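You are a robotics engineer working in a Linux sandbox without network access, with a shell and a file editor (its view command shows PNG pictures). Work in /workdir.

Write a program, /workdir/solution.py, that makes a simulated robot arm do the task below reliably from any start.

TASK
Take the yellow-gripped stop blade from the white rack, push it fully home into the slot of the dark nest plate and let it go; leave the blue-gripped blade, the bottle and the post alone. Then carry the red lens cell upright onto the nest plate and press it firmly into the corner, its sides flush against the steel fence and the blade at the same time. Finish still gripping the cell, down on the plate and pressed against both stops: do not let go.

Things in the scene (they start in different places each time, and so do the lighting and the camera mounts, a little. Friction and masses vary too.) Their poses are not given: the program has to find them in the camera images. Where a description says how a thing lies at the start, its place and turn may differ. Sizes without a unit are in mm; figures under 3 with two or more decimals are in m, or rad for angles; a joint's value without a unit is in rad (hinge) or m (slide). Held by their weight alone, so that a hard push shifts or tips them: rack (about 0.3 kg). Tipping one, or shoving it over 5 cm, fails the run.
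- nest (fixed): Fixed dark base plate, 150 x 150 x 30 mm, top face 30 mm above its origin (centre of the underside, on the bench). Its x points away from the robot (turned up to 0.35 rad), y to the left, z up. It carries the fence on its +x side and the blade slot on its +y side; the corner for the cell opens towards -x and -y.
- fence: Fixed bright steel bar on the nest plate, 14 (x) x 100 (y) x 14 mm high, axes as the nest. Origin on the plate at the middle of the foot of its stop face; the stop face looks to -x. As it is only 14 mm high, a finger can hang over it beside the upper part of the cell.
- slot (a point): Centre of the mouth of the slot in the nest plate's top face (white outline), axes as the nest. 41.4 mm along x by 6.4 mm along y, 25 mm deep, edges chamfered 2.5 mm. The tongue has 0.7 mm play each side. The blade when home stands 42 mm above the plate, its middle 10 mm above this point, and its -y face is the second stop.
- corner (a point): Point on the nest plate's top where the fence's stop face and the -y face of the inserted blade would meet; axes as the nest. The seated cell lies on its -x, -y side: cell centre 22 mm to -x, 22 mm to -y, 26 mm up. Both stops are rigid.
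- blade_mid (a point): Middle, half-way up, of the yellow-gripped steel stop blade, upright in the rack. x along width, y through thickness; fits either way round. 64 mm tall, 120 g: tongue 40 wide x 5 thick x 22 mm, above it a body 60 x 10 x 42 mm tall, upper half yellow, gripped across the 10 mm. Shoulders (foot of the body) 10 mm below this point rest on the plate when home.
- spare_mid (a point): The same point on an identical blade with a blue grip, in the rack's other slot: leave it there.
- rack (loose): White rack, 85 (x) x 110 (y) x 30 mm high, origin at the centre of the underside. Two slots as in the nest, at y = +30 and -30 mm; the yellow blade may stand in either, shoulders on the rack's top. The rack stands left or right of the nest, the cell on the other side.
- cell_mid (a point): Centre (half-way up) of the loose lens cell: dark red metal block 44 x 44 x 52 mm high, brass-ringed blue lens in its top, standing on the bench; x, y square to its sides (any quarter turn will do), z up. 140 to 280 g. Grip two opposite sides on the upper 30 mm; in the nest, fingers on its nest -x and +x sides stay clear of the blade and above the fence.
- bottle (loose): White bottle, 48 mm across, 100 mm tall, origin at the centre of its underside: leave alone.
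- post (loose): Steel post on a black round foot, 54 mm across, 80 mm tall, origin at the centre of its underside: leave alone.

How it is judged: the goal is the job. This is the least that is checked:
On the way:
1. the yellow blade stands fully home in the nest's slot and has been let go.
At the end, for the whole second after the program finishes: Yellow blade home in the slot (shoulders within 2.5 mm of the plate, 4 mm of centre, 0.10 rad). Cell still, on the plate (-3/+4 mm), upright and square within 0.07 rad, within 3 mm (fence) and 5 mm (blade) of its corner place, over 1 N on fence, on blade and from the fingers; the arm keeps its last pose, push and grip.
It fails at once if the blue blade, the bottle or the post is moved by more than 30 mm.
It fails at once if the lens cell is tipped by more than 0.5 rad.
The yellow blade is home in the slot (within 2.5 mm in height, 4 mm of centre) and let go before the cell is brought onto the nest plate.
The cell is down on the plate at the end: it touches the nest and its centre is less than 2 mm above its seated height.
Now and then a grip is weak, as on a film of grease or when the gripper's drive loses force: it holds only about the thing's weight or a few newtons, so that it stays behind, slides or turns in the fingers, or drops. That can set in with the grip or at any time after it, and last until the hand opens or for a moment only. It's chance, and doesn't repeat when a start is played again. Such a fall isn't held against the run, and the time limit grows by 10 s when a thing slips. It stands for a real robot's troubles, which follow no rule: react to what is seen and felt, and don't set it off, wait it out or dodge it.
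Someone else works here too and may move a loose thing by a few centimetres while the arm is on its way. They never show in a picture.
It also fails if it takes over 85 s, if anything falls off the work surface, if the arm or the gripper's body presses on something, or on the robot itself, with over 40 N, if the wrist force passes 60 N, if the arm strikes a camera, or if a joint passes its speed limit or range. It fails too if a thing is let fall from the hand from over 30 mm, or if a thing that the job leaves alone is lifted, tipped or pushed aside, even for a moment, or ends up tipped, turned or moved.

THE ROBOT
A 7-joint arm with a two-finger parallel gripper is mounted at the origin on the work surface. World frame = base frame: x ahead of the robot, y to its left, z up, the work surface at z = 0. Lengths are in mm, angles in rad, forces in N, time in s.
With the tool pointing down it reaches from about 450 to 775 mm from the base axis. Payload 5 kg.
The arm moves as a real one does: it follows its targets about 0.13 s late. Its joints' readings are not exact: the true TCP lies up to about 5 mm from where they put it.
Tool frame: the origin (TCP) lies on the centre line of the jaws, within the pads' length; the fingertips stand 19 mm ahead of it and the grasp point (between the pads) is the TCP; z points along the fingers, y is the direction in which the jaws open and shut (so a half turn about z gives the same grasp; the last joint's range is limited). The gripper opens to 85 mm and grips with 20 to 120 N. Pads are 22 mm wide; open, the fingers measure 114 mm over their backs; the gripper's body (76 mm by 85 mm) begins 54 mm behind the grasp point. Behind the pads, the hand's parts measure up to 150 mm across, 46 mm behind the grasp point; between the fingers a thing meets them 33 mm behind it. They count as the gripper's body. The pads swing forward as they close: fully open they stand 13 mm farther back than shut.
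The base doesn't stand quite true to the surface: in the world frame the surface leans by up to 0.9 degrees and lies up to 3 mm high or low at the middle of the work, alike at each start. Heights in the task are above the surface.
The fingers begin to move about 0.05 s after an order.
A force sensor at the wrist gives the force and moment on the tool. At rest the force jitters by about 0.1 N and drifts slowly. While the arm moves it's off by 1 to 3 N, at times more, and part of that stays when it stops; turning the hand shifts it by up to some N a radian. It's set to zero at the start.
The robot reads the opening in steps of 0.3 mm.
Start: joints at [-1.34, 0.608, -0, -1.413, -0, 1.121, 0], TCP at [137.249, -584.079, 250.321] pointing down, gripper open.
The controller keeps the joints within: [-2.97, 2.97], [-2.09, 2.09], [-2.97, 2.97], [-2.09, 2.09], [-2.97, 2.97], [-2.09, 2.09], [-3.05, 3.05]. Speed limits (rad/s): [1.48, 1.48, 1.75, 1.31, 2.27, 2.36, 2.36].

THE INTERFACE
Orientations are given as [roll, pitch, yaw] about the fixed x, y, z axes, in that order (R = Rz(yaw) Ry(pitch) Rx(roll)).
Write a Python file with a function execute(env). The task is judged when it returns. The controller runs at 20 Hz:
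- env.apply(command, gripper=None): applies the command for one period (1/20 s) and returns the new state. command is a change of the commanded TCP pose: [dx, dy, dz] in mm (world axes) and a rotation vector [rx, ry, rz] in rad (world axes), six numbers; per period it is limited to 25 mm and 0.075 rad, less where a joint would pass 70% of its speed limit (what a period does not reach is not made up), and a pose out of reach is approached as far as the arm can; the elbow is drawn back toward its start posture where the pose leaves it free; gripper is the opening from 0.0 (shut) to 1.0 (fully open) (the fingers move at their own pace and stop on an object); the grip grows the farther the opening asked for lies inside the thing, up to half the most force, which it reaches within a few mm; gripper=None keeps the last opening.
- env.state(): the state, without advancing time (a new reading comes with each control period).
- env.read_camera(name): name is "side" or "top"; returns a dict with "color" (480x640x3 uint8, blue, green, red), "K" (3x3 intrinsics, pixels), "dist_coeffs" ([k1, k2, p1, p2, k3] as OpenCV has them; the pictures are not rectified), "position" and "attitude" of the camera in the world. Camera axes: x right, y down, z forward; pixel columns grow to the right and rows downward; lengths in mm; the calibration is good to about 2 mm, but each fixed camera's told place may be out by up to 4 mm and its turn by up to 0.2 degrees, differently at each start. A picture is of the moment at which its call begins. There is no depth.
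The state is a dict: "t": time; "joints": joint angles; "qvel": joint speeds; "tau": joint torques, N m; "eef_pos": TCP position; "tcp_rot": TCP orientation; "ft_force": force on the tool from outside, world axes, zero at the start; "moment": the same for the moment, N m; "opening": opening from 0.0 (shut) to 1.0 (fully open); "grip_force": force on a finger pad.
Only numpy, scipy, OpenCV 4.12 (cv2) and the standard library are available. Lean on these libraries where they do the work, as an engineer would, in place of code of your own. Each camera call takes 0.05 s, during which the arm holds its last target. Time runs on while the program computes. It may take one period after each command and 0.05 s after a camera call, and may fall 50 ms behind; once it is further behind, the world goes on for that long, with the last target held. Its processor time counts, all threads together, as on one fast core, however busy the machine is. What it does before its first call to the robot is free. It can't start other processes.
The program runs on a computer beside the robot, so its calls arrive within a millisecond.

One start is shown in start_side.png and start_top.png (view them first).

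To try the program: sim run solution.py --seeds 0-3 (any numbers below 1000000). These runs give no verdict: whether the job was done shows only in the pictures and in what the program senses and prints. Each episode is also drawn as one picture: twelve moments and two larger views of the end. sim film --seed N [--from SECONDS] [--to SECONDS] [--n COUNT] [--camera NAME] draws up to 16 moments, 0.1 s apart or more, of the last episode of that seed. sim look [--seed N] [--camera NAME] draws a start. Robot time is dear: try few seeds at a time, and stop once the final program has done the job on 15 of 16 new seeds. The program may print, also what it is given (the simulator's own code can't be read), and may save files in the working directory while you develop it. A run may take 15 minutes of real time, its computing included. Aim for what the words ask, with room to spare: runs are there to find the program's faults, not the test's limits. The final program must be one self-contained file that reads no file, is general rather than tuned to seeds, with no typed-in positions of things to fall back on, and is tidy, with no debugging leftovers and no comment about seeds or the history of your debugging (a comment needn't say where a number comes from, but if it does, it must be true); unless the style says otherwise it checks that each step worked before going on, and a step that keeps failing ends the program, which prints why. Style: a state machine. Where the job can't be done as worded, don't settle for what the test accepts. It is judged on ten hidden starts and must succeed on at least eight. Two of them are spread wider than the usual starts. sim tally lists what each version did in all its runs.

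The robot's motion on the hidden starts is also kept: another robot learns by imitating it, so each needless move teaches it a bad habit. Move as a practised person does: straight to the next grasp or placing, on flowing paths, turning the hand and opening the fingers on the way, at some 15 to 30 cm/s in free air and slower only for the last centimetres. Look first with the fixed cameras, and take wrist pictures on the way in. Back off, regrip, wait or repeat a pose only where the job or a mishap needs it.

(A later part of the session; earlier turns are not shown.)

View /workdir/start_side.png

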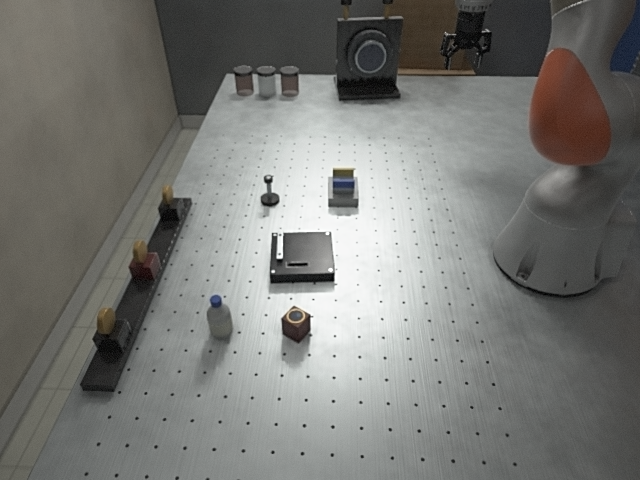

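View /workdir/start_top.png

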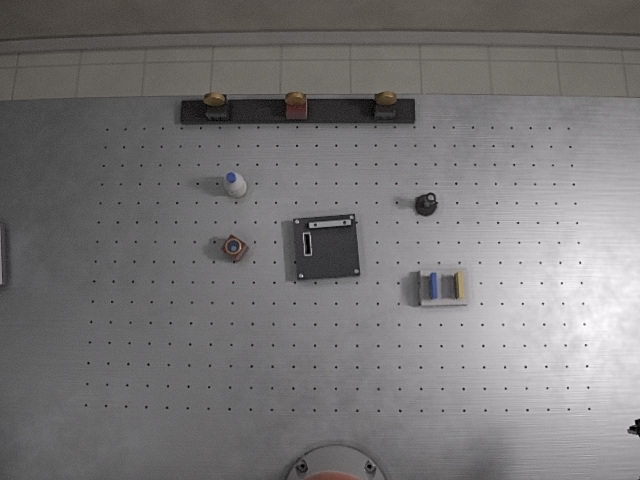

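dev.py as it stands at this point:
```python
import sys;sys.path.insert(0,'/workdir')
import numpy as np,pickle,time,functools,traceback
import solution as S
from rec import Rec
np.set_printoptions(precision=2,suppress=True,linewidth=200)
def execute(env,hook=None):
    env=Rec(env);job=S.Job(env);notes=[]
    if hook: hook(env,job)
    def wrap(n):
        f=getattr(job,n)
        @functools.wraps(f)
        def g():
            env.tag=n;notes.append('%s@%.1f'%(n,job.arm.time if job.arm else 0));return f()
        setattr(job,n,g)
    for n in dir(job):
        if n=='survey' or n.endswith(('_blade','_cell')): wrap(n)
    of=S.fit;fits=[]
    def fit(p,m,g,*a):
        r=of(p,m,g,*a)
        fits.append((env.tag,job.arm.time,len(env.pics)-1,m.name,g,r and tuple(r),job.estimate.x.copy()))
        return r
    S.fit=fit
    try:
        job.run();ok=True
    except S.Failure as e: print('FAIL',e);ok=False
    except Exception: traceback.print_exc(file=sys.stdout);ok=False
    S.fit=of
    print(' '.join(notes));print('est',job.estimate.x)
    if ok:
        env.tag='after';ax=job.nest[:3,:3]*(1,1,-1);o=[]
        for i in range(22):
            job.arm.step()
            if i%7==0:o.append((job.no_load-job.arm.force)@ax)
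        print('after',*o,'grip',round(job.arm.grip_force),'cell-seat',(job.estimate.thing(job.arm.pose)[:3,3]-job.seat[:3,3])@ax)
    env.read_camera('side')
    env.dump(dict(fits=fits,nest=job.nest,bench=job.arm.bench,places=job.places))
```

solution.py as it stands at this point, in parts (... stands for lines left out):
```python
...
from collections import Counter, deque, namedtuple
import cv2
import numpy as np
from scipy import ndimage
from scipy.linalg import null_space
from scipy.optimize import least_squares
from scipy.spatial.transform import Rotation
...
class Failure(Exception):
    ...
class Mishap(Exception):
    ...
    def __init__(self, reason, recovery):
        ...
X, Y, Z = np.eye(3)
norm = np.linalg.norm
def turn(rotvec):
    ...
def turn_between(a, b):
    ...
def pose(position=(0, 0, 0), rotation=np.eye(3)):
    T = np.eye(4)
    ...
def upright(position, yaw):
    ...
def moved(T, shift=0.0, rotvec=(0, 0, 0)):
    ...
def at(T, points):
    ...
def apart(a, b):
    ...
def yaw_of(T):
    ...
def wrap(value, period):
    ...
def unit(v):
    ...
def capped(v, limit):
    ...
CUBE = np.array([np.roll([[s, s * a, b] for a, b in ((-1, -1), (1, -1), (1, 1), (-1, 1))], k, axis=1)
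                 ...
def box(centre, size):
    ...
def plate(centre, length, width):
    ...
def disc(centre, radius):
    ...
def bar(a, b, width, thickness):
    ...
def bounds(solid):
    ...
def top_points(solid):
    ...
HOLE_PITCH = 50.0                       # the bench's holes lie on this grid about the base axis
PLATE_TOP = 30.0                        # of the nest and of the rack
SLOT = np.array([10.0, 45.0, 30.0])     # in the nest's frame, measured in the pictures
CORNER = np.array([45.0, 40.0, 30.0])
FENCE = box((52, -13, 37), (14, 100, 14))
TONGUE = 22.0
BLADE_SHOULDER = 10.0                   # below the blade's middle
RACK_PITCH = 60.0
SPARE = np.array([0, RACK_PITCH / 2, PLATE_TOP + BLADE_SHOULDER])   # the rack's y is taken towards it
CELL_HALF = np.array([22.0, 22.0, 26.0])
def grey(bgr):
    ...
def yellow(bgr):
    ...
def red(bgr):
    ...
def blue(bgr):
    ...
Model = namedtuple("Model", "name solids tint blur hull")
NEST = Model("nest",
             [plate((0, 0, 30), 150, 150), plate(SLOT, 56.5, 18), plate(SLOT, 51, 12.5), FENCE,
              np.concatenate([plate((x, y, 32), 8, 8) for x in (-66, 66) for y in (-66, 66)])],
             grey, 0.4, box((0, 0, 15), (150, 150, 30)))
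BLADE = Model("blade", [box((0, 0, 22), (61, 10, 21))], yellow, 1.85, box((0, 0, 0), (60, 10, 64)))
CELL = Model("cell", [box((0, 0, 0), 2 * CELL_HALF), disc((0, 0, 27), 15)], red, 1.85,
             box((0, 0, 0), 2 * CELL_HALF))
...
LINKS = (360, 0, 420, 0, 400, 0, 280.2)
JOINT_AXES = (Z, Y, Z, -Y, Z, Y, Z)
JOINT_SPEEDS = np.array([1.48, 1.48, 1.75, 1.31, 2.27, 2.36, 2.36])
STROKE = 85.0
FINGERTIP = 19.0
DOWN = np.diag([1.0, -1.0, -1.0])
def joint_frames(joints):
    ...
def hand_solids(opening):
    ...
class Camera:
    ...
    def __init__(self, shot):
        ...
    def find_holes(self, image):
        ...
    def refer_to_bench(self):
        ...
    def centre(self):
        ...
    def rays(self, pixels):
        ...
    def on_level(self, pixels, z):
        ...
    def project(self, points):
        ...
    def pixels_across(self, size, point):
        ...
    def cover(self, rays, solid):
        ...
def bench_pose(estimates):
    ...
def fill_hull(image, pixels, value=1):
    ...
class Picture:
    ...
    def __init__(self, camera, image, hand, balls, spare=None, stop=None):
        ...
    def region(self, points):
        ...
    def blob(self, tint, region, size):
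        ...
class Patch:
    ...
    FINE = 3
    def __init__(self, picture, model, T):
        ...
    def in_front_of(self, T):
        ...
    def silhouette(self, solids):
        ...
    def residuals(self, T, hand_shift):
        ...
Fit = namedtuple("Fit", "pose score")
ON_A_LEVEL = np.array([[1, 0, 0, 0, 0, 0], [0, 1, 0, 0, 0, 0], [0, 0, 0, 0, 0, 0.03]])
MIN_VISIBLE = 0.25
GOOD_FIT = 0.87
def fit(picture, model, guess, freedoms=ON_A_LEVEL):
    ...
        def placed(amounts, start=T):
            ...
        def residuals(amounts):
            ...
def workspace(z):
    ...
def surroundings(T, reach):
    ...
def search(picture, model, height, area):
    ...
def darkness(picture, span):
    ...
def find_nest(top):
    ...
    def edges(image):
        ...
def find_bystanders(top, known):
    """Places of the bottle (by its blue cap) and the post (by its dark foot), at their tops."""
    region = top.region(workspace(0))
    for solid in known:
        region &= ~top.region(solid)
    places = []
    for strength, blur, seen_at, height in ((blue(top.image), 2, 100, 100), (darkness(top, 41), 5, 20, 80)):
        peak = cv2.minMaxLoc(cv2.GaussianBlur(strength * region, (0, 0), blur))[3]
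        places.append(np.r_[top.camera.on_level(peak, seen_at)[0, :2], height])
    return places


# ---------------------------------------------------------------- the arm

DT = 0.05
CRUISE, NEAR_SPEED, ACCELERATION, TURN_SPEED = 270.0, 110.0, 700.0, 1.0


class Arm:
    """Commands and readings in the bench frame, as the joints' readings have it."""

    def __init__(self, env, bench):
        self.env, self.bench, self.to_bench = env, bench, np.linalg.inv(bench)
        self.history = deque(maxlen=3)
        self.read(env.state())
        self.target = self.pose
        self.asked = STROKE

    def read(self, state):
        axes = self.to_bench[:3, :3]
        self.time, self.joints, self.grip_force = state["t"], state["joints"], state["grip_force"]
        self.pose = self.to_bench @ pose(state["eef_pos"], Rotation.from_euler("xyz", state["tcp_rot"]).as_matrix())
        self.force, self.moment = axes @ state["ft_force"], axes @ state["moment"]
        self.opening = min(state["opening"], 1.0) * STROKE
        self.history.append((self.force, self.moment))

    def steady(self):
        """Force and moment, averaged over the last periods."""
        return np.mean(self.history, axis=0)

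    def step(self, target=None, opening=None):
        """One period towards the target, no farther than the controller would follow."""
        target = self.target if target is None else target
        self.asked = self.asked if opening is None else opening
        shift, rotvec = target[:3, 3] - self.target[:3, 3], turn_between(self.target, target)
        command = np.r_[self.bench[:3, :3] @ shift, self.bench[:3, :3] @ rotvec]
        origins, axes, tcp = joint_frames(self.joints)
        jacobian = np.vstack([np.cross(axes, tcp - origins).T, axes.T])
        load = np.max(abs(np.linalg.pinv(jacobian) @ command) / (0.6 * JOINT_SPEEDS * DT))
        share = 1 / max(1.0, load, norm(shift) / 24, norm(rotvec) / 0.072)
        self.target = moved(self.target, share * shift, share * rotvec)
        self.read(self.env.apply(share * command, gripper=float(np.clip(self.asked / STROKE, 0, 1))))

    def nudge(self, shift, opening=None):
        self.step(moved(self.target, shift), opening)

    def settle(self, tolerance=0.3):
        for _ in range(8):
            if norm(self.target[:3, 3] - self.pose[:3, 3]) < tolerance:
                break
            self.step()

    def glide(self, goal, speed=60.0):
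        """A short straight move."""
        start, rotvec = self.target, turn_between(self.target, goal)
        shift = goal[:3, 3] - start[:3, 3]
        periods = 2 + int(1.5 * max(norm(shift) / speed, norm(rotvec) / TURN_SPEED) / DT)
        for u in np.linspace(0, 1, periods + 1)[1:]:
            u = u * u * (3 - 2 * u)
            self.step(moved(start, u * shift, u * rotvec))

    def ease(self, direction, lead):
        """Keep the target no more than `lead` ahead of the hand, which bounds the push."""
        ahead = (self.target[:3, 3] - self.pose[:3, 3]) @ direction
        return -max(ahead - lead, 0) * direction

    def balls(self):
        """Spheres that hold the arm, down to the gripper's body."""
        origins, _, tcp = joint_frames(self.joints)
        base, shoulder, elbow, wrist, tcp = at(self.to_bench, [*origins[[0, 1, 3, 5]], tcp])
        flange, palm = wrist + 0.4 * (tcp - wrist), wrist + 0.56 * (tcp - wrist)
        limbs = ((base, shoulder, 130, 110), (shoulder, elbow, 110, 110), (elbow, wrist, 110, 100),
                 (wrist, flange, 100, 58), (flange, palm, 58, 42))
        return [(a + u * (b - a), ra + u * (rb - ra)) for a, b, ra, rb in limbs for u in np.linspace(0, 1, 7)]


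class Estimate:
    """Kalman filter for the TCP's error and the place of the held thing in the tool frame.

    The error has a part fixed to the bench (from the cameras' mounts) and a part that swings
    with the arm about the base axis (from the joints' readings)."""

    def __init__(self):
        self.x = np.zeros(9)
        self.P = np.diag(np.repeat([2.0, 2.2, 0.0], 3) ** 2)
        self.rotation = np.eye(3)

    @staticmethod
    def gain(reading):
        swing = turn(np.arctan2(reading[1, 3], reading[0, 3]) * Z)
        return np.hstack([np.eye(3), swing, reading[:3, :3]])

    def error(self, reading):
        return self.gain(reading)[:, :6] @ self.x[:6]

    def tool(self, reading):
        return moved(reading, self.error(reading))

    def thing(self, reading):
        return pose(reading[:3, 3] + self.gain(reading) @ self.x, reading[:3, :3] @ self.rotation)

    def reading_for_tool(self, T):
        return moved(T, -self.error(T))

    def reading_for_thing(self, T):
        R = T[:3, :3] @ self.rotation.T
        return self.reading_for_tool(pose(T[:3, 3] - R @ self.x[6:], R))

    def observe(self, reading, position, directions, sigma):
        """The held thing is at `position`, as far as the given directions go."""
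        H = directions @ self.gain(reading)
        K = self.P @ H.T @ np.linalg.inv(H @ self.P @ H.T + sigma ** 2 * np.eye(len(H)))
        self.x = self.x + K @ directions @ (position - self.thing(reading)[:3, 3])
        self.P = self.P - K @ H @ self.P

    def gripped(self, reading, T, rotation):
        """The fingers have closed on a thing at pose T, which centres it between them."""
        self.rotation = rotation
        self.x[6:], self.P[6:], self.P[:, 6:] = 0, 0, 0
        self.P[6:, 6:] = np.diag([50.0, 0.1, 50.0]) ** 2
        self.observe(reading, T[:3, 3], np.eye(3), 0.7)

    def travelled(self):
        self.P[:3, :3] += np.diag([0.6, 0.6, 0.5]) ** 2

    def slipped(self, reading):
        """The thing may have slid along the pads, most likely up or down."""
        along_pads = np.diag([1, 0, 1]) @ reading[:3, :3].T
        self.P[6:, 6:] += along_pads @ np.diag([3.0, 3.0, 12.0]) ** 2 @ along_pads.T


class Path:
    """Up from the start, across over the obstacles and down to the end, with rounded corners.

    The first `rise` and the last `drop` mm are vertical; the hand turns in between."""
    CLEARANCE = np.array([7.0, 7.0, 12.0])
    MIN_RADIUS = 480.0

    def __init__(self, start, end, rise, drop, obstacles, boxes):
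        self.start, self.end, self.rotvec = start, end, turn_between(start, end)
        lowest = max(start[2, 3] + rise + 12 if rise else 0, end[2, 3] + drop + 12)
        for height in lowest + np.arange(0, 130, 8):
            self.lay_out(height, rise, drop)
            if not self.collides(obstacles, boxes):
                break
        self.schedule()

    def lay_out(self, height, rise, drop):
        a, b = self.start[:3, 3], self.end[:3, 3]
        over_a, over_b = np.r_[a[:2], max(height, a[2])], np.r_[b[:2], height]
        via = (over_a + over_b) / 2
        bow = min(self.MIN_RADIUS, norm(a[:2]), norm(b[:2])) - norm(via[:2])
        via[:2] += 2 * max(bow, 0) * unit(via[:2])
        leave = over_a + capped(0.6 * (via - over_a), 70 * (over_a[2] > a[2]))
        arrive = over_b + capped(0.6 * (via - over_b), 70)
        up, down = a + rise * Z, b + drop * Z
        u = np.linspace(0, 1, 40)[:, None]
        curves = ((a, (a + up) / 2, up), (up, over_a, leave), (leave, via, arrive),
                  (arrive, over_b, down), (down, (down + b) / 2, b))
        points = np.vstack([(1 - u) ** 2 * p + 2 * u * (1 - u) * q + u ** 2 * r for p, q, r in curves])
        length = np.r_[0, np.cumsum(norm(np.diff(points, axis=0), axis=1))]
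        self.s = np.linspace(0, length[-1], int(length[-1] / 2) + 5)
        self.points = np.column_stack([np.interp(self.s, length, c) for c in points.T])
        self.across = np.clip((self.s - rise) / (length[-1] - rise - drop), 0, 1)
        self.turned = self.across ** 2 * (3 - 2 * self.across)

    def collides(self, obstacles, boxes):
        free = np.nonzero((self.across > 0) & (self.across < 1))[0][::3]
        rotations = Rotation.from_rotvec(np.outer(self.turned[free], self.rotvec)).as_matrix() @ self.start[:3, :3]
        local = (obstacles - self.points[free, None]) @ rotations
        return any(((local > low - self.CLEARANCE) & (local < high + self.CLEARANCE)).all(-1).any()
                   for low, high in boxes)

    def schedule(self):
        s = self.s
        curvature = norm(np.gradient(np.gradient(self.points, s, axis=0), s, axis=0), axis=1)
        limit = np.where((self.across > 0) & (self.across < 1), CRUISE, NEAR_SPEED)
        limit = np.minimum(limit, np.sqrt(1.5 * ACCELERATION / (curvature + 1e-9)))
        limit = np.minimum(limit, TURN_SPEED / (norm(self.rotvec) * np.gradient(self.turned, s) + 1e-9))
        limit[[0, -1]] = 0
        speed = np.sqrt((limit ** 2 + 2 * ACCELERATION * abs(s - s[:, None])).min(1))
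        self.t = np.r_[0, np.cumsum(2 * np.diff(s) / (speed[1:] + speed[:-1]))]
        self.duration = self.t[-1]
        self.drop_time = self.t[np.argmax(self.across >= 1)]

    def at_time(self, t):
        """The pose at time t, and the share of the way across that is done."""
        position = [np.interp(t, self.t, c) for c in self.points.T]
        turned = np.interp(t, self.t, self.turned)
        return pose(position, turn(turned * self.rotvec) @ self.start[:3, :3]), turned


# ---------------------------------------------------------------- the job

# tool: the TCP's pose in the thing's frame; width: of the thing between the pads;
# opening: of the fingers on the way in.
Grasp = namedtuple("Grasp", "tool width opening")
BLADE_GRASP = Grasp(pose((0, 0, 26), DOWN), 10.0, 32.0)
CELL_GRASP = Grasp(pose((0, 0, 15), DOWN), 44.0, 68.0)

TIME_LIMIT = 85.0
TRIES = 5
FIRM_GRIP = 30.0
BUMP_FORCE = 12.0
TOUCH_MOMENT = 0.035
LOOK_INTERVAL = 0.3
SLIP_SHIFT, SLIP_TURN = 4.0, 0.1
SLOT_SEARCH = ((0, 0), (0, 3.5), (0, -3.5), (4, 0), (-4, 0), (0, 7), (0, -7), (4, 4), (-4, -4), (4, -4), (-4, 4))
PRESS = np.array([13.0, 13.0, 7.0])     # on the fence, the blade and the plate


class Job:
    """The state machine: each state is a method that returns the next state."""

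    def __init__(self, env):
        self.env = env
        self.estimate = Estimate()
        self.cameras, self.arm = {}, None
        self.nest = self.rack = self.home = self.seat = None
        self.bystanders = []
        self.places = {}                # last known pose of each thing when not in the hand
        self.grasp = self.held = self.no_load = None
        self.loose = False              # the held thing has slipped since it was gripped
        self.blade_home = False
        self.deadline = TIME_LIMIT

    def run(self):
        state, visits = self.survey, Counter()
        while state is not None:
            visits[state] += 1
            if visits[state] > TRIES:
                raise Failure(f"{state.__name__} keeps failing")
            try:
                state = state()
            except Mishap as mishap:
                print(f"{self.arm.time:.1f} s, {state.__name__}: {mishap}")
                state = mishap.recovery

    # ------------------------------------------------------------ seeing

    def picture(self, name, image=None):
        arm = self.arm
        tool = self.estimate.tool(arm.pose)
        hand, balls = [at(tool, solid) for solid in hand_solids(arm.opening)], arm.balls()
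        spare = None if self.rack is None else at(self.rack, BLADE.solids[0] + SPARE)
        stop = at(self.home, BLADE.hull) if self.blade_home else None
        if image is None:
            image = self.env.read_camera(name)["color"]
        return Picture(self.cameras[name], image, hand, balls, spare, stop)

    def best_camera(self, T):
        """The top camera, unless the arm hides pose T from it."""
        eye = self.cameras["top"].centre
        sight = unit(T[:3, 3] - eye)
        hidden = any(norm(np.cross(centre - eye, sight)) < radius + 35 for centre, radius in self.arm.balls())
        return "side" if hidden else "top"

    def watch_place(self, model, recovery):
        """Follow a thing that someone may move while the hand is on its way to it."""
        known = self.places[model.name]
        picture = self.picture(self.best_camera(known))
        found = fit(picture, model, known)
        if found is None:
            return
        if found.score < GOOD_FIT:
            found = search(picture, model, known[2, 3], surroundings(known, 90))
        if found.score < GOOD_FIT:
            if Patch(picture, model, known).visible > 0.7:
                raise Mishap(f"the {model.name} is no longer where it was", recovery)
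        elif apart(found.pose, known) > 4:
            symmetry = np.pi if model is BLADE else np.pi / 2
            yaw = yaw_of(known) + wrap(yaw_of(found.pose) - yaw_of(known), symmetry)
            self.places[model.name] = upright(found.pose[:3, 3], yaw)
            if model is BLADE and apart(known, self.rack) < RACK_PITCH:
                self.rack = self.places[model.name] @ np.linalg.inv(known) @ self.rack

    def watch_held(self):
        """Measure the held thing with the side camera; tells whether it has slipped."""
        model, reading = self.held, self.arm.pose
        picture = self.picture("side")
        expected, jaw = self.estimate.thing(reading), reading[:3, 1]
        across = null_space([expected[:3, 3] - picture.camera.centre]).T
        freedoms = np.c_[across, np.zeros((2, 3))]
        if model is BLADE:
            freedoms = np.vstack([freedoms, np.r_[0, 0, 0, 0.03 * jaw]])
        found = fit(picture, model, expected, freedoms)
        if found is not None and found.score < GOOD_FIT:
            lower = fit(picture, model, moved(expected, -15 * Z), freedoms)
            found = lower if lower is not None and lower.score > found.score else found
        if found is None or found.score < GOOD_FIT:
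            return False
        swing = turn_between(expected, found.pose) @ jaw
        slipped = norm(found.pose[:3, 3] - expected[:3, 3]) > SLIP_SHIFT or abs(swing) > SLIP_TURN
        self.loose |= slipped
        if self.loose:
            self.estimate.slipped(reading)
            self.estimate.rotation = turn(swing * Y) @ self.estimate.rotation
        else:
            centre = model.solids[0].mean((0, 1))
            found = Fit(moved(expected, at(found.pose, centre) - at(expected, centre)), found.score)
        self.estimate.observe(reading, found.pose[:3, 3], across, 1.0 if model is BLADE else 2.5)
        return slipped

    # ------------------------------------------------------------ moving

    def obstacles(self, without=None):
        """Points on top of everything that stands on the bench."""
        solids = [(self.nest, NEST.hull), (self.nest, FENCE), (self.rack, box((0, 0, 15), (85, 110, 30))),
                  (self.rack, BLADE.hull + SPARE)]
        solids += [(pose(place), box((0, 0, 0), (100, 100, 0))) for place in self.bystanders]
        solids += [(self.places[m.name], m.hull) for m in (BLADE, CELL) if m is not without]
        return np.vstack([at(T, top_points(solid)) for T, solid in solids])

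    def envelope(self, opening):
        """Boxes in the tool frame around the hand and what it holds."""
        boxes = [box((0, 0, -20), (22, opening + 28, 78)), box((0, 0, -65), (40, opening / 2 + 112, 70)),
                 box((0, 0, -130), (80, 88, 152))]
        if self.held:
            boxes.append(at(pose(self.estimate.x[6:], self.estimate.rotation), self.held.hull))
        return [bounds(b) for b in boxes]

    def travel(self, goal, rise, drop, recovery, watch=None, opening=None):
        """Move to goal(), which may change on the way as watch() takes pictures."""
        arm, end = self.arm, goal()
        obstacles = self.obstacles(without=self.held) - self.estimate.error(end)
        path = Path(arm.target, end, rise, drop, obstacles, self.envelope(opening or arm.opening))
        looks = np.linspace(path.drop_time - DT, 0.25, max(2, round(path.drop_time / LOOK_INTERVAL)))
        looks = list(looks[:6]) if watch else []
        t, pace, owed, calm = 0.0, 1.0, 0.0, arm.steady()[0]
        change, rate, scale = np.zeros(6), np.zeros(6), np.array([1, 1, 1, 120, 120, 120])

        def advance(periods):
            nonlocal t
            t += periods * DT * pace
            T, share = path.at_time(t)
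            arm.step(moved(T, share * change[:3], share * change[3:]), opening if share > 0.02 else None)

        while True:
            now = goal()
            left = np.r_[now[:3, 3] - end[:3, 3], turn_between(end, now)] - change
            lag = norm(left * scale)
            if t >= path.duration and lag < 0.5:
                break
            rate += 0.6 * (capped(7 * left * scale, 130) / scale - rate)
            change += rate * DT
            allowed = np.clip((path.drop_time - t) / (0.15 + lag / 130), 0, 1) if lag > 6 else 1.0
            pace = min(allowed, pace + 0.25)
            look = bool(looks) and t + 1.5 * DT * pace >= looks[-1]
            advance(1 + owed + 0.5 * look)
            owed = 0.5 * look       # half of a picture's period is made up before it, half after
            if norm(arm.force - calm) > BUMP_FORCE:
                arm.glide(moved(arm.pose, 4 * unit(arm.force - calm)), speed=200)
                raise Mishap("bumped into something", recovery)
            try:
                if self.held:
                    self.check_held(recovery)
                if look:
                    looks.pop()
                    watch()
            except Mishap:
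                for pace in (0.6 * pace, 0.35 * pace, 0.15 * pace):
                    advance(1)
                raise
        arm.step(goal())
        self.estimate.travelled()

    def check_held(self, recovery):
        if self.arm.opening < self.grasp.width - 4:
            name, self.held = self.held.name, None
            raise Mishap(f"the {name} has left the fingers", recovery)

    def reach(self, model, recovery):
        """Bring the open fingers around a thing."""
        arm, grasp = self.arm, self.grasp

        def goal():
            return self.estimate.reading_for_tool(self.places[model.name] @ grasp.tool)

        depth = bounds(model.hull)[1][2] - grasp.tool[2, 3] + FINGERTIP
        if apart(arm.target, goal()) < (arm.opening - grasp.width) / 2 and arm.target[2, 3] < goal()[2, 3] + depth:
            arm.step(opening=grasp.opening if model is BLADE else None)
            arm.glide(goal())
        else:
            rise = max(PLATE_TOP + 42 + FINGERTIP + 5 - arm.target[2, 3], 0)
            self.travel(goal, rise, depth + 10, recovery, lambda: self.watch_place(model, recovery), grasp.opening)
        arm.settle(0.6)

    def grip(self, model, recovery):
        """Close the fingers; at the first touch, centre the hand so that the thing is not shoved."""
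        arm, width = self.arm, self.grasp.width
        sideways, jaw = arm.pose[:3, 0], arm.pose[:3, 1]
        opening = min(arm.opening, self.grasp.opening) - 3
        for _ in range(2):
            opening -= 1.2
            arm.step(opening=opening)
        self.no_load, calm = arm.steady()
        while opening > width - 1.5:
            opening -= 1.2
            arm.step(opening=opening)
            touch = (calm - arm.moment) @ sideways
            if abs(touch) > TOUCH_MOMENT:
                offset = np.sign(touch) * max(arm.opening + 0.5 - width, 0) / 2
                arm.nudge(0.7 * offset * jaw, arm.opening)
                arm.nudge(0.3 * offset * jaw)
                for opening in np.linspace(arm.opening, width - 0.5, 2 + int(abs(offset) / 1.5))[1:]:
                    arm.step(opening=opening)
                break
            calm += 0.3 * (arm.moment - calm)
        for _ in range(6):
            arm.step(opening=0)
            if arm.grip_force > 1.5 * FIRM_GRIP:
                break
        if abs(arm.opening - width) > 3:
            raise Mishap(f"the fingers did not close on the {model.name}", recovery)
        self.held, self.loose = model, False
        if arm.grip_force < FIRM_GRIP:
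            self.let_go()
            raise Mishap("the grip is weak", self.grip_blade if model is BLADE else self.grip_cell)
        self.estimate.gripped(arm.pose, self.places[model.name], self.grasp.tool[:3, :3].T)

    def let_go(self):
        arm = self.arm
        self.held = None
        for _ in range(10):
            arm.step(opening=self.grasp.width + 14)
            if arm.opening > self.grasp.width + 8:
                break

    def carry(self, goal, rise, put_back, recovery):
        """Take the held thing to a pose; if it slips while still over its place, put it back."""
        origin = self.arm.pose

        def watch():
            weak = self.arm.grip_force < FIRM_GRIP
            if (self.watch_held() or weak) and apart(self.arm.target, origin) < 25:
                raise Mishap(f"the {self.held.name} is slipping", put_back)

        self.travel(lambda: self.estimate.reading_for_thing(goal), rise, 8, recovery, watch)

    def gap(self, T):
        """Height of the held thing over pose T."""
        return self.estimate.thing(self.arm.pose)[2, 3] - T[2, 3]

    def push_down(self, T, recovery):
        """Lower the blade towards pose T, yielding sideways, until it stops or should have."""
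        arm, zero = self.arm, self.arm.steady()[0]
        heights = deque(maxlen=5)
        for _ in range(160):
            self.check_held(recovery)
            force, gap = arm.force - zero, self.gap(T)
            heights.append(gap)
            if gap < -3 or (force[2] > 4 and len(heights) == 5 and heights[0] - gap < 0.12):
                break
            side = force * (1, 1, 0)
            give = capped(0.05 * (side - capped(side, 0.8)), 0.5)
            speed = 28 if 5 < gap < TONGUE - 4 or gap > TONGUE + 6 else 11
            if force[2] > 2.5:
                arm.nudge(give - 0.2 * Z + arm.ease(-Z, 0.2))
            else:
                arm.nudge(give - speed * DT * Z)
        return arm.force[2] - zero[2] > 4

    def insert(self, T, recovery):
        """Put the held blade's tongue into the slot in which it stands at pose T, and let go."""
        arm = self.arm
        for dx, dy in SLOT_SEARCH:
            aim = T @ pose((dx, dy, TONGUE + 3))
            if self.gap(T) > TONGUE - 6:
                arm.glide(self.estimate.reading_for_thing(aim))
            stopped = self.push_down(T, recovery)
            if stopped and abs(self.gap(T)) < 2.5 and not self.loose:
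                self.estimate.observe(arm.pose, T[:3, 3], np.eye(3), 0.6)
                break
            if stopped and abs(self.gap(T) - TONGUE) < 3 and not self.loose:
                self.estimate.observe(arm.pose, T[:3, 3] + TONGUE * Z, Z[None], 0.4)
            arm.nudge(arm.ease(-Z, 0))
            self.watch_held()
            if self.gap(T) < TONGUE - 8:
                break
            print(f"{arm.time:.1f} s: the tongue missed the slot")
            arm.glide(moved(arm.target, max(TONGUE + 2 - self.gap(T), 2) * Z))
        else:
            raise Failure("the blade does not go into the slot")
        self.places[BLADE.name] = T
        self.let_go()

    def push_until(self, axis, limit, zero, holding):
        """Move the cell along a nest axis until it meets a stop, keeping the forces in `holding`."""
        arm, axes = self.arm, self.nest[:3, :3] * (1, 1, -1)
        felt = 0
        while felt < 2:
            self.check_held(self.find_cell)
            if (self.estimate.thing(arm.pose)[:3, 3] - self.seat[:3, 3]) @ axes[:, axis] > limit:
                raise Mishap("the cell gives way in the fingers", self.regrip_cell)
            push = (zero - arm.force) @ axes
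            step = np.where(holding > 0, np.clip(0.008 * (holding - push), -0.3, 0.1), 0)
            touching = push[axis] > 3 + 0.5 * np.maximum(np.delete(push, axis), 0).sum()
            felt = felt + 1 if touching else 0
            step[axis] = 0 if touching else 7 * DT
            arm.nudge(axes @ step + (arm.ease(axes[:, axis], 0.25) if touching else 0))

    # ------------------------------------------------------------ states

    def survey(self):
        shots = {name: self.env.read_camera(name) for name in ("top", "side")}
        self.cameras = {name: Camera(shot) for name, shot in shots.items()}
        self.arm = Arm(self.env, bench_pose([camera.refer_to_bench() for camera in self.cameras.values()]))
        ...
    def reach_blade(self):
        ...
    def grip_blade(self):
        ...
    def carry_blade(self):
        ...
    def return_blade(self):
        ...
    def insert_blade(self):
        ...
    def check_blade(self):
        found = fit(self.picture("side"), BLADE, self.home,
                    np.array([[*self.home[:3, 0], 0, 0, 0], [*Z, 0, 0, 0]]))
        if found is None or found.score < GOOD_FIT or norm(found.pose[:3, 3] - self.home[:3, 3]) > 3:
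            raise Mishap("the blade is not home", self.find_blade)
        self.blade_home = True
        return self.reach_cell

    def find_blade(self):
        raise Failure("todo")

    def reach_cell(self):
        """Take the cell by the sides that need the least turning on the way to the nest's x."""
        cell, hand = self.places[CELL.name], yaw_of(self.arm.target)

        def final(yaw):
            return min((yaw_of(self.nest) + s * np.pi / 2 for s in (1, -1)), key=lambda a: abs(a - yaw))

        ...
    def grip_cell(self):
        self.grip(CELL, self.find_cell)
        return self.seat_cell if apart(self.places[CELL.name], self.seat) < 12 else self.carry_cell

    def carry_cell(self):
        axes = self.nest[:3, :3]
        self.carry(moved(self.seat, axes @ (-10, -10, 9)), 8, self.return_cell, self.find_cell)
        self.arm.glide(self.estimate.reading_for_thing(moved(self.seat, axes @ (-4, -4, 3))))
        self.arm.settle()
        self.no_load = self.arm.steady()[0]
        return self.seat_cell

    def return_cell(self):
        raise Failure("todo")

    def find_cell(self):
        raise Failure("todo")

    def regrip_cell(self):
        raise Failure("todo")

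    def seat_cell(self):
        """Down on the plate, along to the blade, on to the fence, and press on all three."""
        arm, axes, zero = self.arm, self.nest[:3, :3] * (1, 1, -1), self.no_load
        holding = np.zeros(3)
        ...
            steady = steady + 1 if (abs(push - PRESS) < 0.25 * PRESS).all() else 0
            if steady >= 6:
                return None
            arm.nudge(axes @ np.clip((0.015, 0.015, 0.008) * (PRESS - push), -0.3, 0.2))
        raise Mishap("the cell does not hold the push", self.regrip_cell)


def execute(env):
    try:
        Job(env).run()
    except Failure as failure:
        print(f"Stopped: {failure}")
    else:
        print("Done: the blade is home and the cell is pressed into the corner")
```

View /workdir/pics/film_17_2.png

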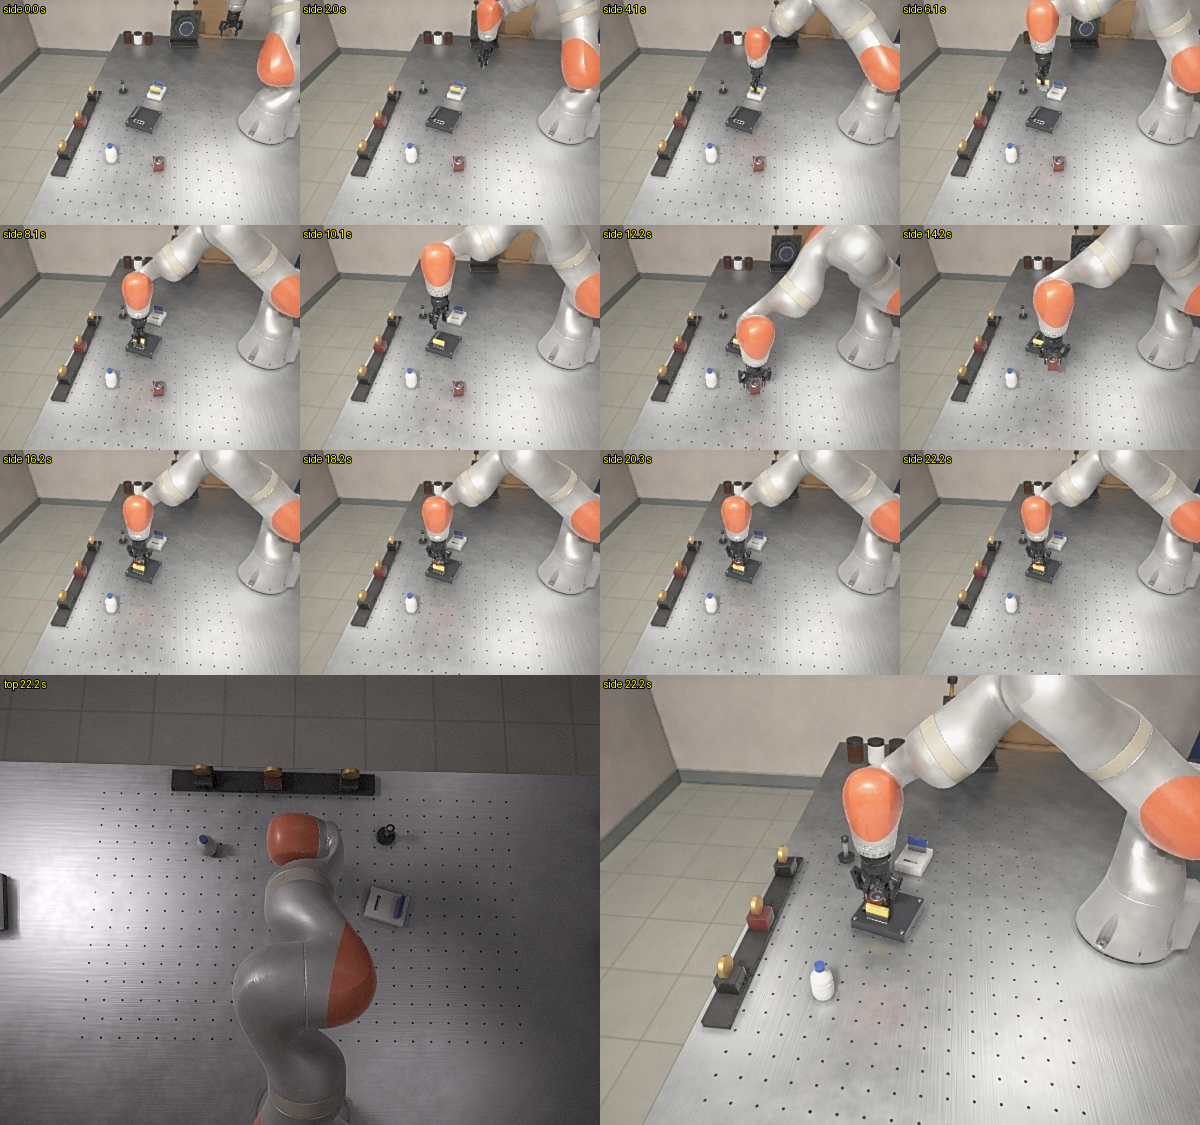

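```bash
cd /workdir; cat > ed.py <<'E'
s=open('/workdir/solution.py').read()
def rep(a,b):
    global s
    assert s.count(a)>=1,a
    s=s.replace(a,b)
def between(a,b,new):
    global s
    i=s.index(a);j=s.index(b,i);s=s[:i]+new+s[j:]
def save(): open('/workdir/solution.py','w').write(s)
E
python3 - <<'E'
from ed import *
between("        return any(((local > low","    def schedule",'''        from_ends = np.minimum(*(norm(self.points[free, :2] - self.points[i, :2], axis=1) for i in (0, -1)))
        clearance = self.CLEARANCE * np.minimum(from_ends / 30, 1)[:, None, None]
        return any(((local > low - clearance) & (local < high + clearance)).all(-1).any() for low, high in boxes)

''')
rep('''    def travelled(self):
        self.P[:3, :3] += np.diag([0.6, 0.6, 0.5]) ** 2
''','''    def doubt(self, reading, direction):
        """Standard deviation of the TCP's place along a direction."""
        h = direction @ self.gain(reading)[:, :6]
        return np.sqrt(h @ self.P[:6, :6] @ h)

    def travelled(self):
        self.P[:3, :3] += np.diag([0.6, 0.6, 0.5]) ** 2
''')
rep("np.diag(np.repeat([2.0, 2.2, 0.0], 3) ** 2)","np.diag([0.5, 0.5, 1.5, 2.3, 2.3, 2.3, 0, 0, 0]) ** 2")
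rep("(from the cameras' mounts)","(from the cameras)")
rep("looks = list(looks[:6]) if watch else []","looks = list(looks if self.held else looks[:5]) if watch else []")
between("        opening = min(arm.opening, self.grasp.opening) - 3","        for _ in range(6):",'''        opening = min(arm.opening, width + 5 + 5 * self.estimate.doubt(arm.pose, jaw))
        for wanted in np.linspace(arm.opening, opening, 4)[1:]:
            arm.step(opening=wanted)
        self.no_load, calm = arm.steady()
        while opening > width - 1.5:
            opening -= 1.2
            arm.step(opening=opening)
            touch = (calm - arm.moment) @ sideways
            if arm.opening < width + 1:
                break
            if abs(touch) > TOUCH_MOMENT:
                offset = np.sign(touch) * (arm.opening + 0.5 - width) / 2
                arm.nudge(0.7 * offset * jaw, arm.opening)
                arm.nudge(0.3 * offset * jaw)
                for opening in np.linspace(arm.opening, width - 0.5, 2 + int(abs(offset) / 1.5))[1:]:
                    arm.step(opening=opening)
                break
            calm += 0.3 * (arm.moment - calm)
''')
rep('''            speed = 28 if 5 < gap < TONGUE - 4 or gap > TONGUE + 6 else 11
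''','''            ordered = gap + arm.target[2, 3] - arm.pose[2, 3]
            speed = np.interp(ordered, (0.5, 5, TONGUE - 8, TONGUE - 4, TONGUE + 1, TONGUE + 7), (5, 30, 30, 10, 9, 30))
''')
between("    def push_until","    # ------------------------------------------------------------ states",'''    def feel_for_stops(self, T, directions, limit):
        """Move the cell along each direction until it meets a stop there, near pose T.

        Tells whether it has met them all before the hand went `limit` mm too far."""
        arm = self.arm
        felt = np.zeros(len(directions))
        while (felt < 2).any():
            self.check_held(self.find_cell)
            if (directions @ (self.estimate.thing(arm.pose)[:3, 3] - T[:3, 3]) > limit).any():
                return False
            push = np.maximum(directions @ (self.no_load - arm.force), 0)
            touching = push > 3 + 0.4 * (push.sum() - push)
            felt = np.where(touching | (felt >= 2), felt + 1, 0)
            step = np.where(felt > 0, np.clip(0.008 * (4 - push), -0.1, 0.05), 7 * DT)
            arm.nudge(step @ directions + sum(arm.ease(d, 0.2) for d in directions[felt == 1]))
        return True

    def set_cell_down(self, T):
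        """Put a cell that has slipped down at pose T, and let go of it."""
        arm = self.arm
        arm.glide(self.estimate.reading_for_thing(moved(T, 5 * Z)), speed=100)
        arm.settle()
        self.no_load = arm.steady()[0]
        self.feel_for_stops(T, -Z[None], 4)
        self.places[CELL.name] = T
        self.let_go()

''')
between("        self.arm.glide(self.estimate.reading_for_thing(moved(self.seat, axes @ (-4","def execute",'''        if self.loose or self.arm.grip_force < FIRM_GRIP:
            self.set_cell_down(moved(self.seat, axes @ (-5, -5, 0)))
            raise Mishap("the cell has slipped in the fingers", self.reach_cell)
        self.arm.glide(self.estimate.reading_for_thing(moved(self.seat, axes @ (-3.5, -3.5, 2.5))))
        self.arm.settle()
        self.no_load = self.arm.steady()[0]
        return self.seat_cell

    def return_cell(self):
        self.set_cell_down(self.places[CELL.name])
        return self.reach_cell

    def find_cell(self):
        raise Failure("todo")

    def regrip_cell(self):
        """Let go of the cell on the plate, where it settles flat, to take it again."""
        offset = (self.estimate.thing(self.arm.pose)[:3, 3] - self.seat[:3, 3]) @ self.nest[:3, :3]
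        self.places[CELL.name] = moved(self.seat, self.nest[:3, :3] @ (np.minimum(offset, 0) * (1, 1, 0)))
        self.let_go()
        return self.reach_cell

    def seat_cell(self):
        """Slide the cell down into the corner, and press it on the fence, the blade and the plate."""
        arm, directions = self.arm, (self.nest[:3, :3] * (1, 1, -1)).T
        if not self.feel_for_stops(self.seat, directions, np.array([4.0, 5.0, 3.0])):
            raise Mishap("the cell gives way in the fingers", self.regrip_cell)
        steady = 0
        for _ in range(50):
            self.check_held(self.find_cell)
            push = directions @ (self.no_load - arm.force)
            offset = directions @ (self.estimate.thing(arm.pose)[:3, 3] - self.seat[:3, 3])
            steady = steady + 1 if (abs(push - PRESS) < 0.25 * PRESS).all() else 0
            if steady >= 6 or (offset > SEATED[1]).any():
                break
            arm.nudge(np.clip((0.02, 0.025, 0.008) * (PRESS - push), -0.3, 0.25) @ directions)
        if steady < 6 or arm.grip_force < FIRM_GRIP:
            raise Mishap("the cell does not hold the push", self.regrip_cell)
        if (offset < SEATED[0]).any():
            raise Mishap("the cell does not sit square in the corner", self.regrip_cell)
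        return None


''')
rep("# on the fence, the blade and the plate\n","# on the fence, the blade and the plate\nSEATED = np.array([[-3.0, -3.0, -1.5], [4.5, 5.5, 3.0]])    # how far along these the stops may be met\n")
rep("np.array([4.0, 5.0, 3.0])","SEATED[1]")
rep('''        return self.seat_cell if apart(self.places[CELL.name], self.seat) < 12 else self.carry_cell''',
'''        cell = self.places[CELL.name]
        in_corner = apart(cell, self.seat) < 12 and norm(turn_between(cell, self.seat)) < 0.02
        return self.seat_cell if in_corner else self.carry_cell''')
rep('''    def find_blade(self):
        raise Failure("todo")''','''    def find_blade(self):
        found = fit(self.picture("side"), BLADE, self.places[BLADE.name])
        if found and found.score > GOOD_FIT and apart(found.pose, self.places[BLADE.name]) < 4:
            return self.reach_blade
        raise Failure("todo")''')
rep('''    def find_cell(self):
        raise Failure("todo")''','''    def find_cell(self):
        found = fit(self.picture("side"), CELL, self.places[CELL.name])
        if found and found.score > GOOD_FIT and apart(found.pose, self.places[CELL.name]) < 6:
            return self.reach_cell
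        raise Failure("todo")''')
save()
E
sim run dev.py --seeds 3-8
```

```text
seed 3: ran (19.44 s, 0.14 s of it while the program computed)
  peaks (forces smoothed over 0.04 s; joint_speed as a share of its limit): {'wrist_N': 21.42, 'joint_speed': 0.45}; upsets: ['cell was moved 25 mm at 6.0 s']
  printed:
    survey@0.0 reach_blade@0.1 grip_blade@2.9 carry_blade@4.0 insert_blade@6.2 check_blade@9.0 reach_cell@9.0 grip_cell@11.6 carry_cell@12.3 seat_cell@15.0
    est [-0.28  0.04  0.08 -0.78 -2.26 -0.09  0.17 -0.   15.14]
    after [12.55 12.88  7.66] [12.28 12.8   7.19] [12.39 12.43  6.91] [12.11 12.67  6.97] grip 62 cell-seat [ 2.13 -0.13  0.74]
    REC /workdir/data/r_1799222382767528540.pkl
seed 4: ran (20.12 s, 0.12 s of it while the program computed)
  peaks (forces smoothed over 0.04 s; joint_speed as a share of its limit): {'wrist_N': 24.77, 'joint_speed': 0.37}
  printed:
    7.3 s: the tongue missed the slot
    8.4 s: the tongue missed the slot
    9.4 s: the tongue missed the slot
    10.5 s: the tongue missed the slot
    11.7 s: the tongue missed the slot
    12.8 s: the tongue missed the slot
    14.0 s: the tongue missed the slot
    15.1 s: the tongue missed the slot
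    16.3 s: the tongue missed the slot
    17.4 s: the tongue missed the slot
    18.6 s: the tongue missed the slot
    FAIL the blade does not go into the slot
    survey@0.0 reach_blade@0.1 grip_blade@3.1 carry_blade@4.2 insert_blade@6.0
    est [-0.44 -0.62 -0.03 -1.13 -2.29 -0.06  2.09  0.01 25.31]
    REC /workdir/data/r_1799222381975673757.pkl
seed 5: ran (18.86 s, 0.16 s of it while the program computed)
  peaks (forces smoothed over 0.04 s; joint_speed as a share of its limit): {'wrist_N': 27.81, 'joint_speed': 0.61}
  printed:
    survey@0.0 reach_blade@0.1 grip_blade@4.4 carry_blade@5.4 insert_blade@7.0 check_blade@9.1 reach_cell@9.1 grip_cell@11.5 carry_cell@12.3 seat_cell@14.5
    est [-0.64 -0.03 -0.25 -1.73 -2.63 -0.09  0.4   0.   14.87]
    after [12.32 12.89  7.73] [12.02 13.25  7.95] [12.16 13.04  8.33] [11.9  13.2   8.22] grip 62 cell-seat [ 0.31  1.05 -0.06]
    REC /workdir/data/r_1799222382275928179.pkl
seed 6: ran (20.57 s, 0.17 s of it while the program computed)
  peaks (forces smoothed over 0.04 s; joint_speed as a share of its limit): {'wrist_N': 21.26, 'joint_speed': 0.55}
  printed:
    survey@0.0 reach_blade@0.1 grip_blade@5.0 carry_blade@6.0 insert_blade@8.0 check_blade@10.5 reach_cell@10.5 grip_cell@13.2 carry_cell@14.1 seat_cell@16.1
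    est [-0.33 -0.34  0.22 -1.43 -2.86 -0.08 -0.51 -0.   14.73]
    after [12.43 12.88  7.56] [12.29 12.84  6.94] [12.29 12.75  6.82] [12.17 12.56  6.65] grip 62 cell-seat [ 1.09  2.04 -1.16]
    REC /workdir/data/r_1799222383164621046.pkl
seed 7: ran (15.67 s, 0.17 s of it while the program computed)
  peaks (forces smoothed over 0.04 s; joint_speed as a share of its limit): {'wrist_N': 23.31, 'joint_speed': 0.5}
  printed:
    4.7 s, carry_blade: the blade is slipping
    14.3 s, reach_blade: bumped into something
    FAIL todo
    survey@0.0 reach_blade@0.1 grip_blade@3.2 carry_blade@4.2 return_blade@4.7 reach_blade@13.0 find_blade@14.3
    est [-0.   -0.    0.1  -0.01  0.01  0.21  3.22  0.   18.94]
    REC /workdir/data/r_1799222405012095724.pkl
seed 8: ran (15.01 s, 0.16 s of it while the program computed)
  peaks (forces smoothed over 0.04 s; joint_speed as a share of its limit): {'wrist_N': 24.47, 'joint_speed': 0.43}; upsets: ['cell was moved 16 mm at 2.1 s']
  printed:
    13.6 s, carry_cell: bumped into something
    FAIL todo
    survey@0.0 reach_blade@0.1 grip_blade@4.6 carry_blade@5.6 insert_blade@7.3 check_blade@9.7 reach_cell@9.7 grip_cell@12.4 carry_cell@13.1 find_cell@13.6
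    est [ 0.8   0.2   0.08  0.27 -2.04 -0.08 -0.97 -0.01 15.24]
    REC /workdir/data/r_1799222404169843054.pkl
seed 3 drawn, picture: /workdir/pics/film_23_3.png
seed 4 drawn, picture: /workdir/pics/film_23_4.png
seed 5 drawn, picture: /workdir/pics/film_23_5.png
seed 6 drawn, picture: /workdir/pics/film_23_6.png
seed 7 drawn, picture: /workdir/pics/film_23_7.png
seed 8 drawn, picture: /workdir/pics/film_23_8.png
6 run
```

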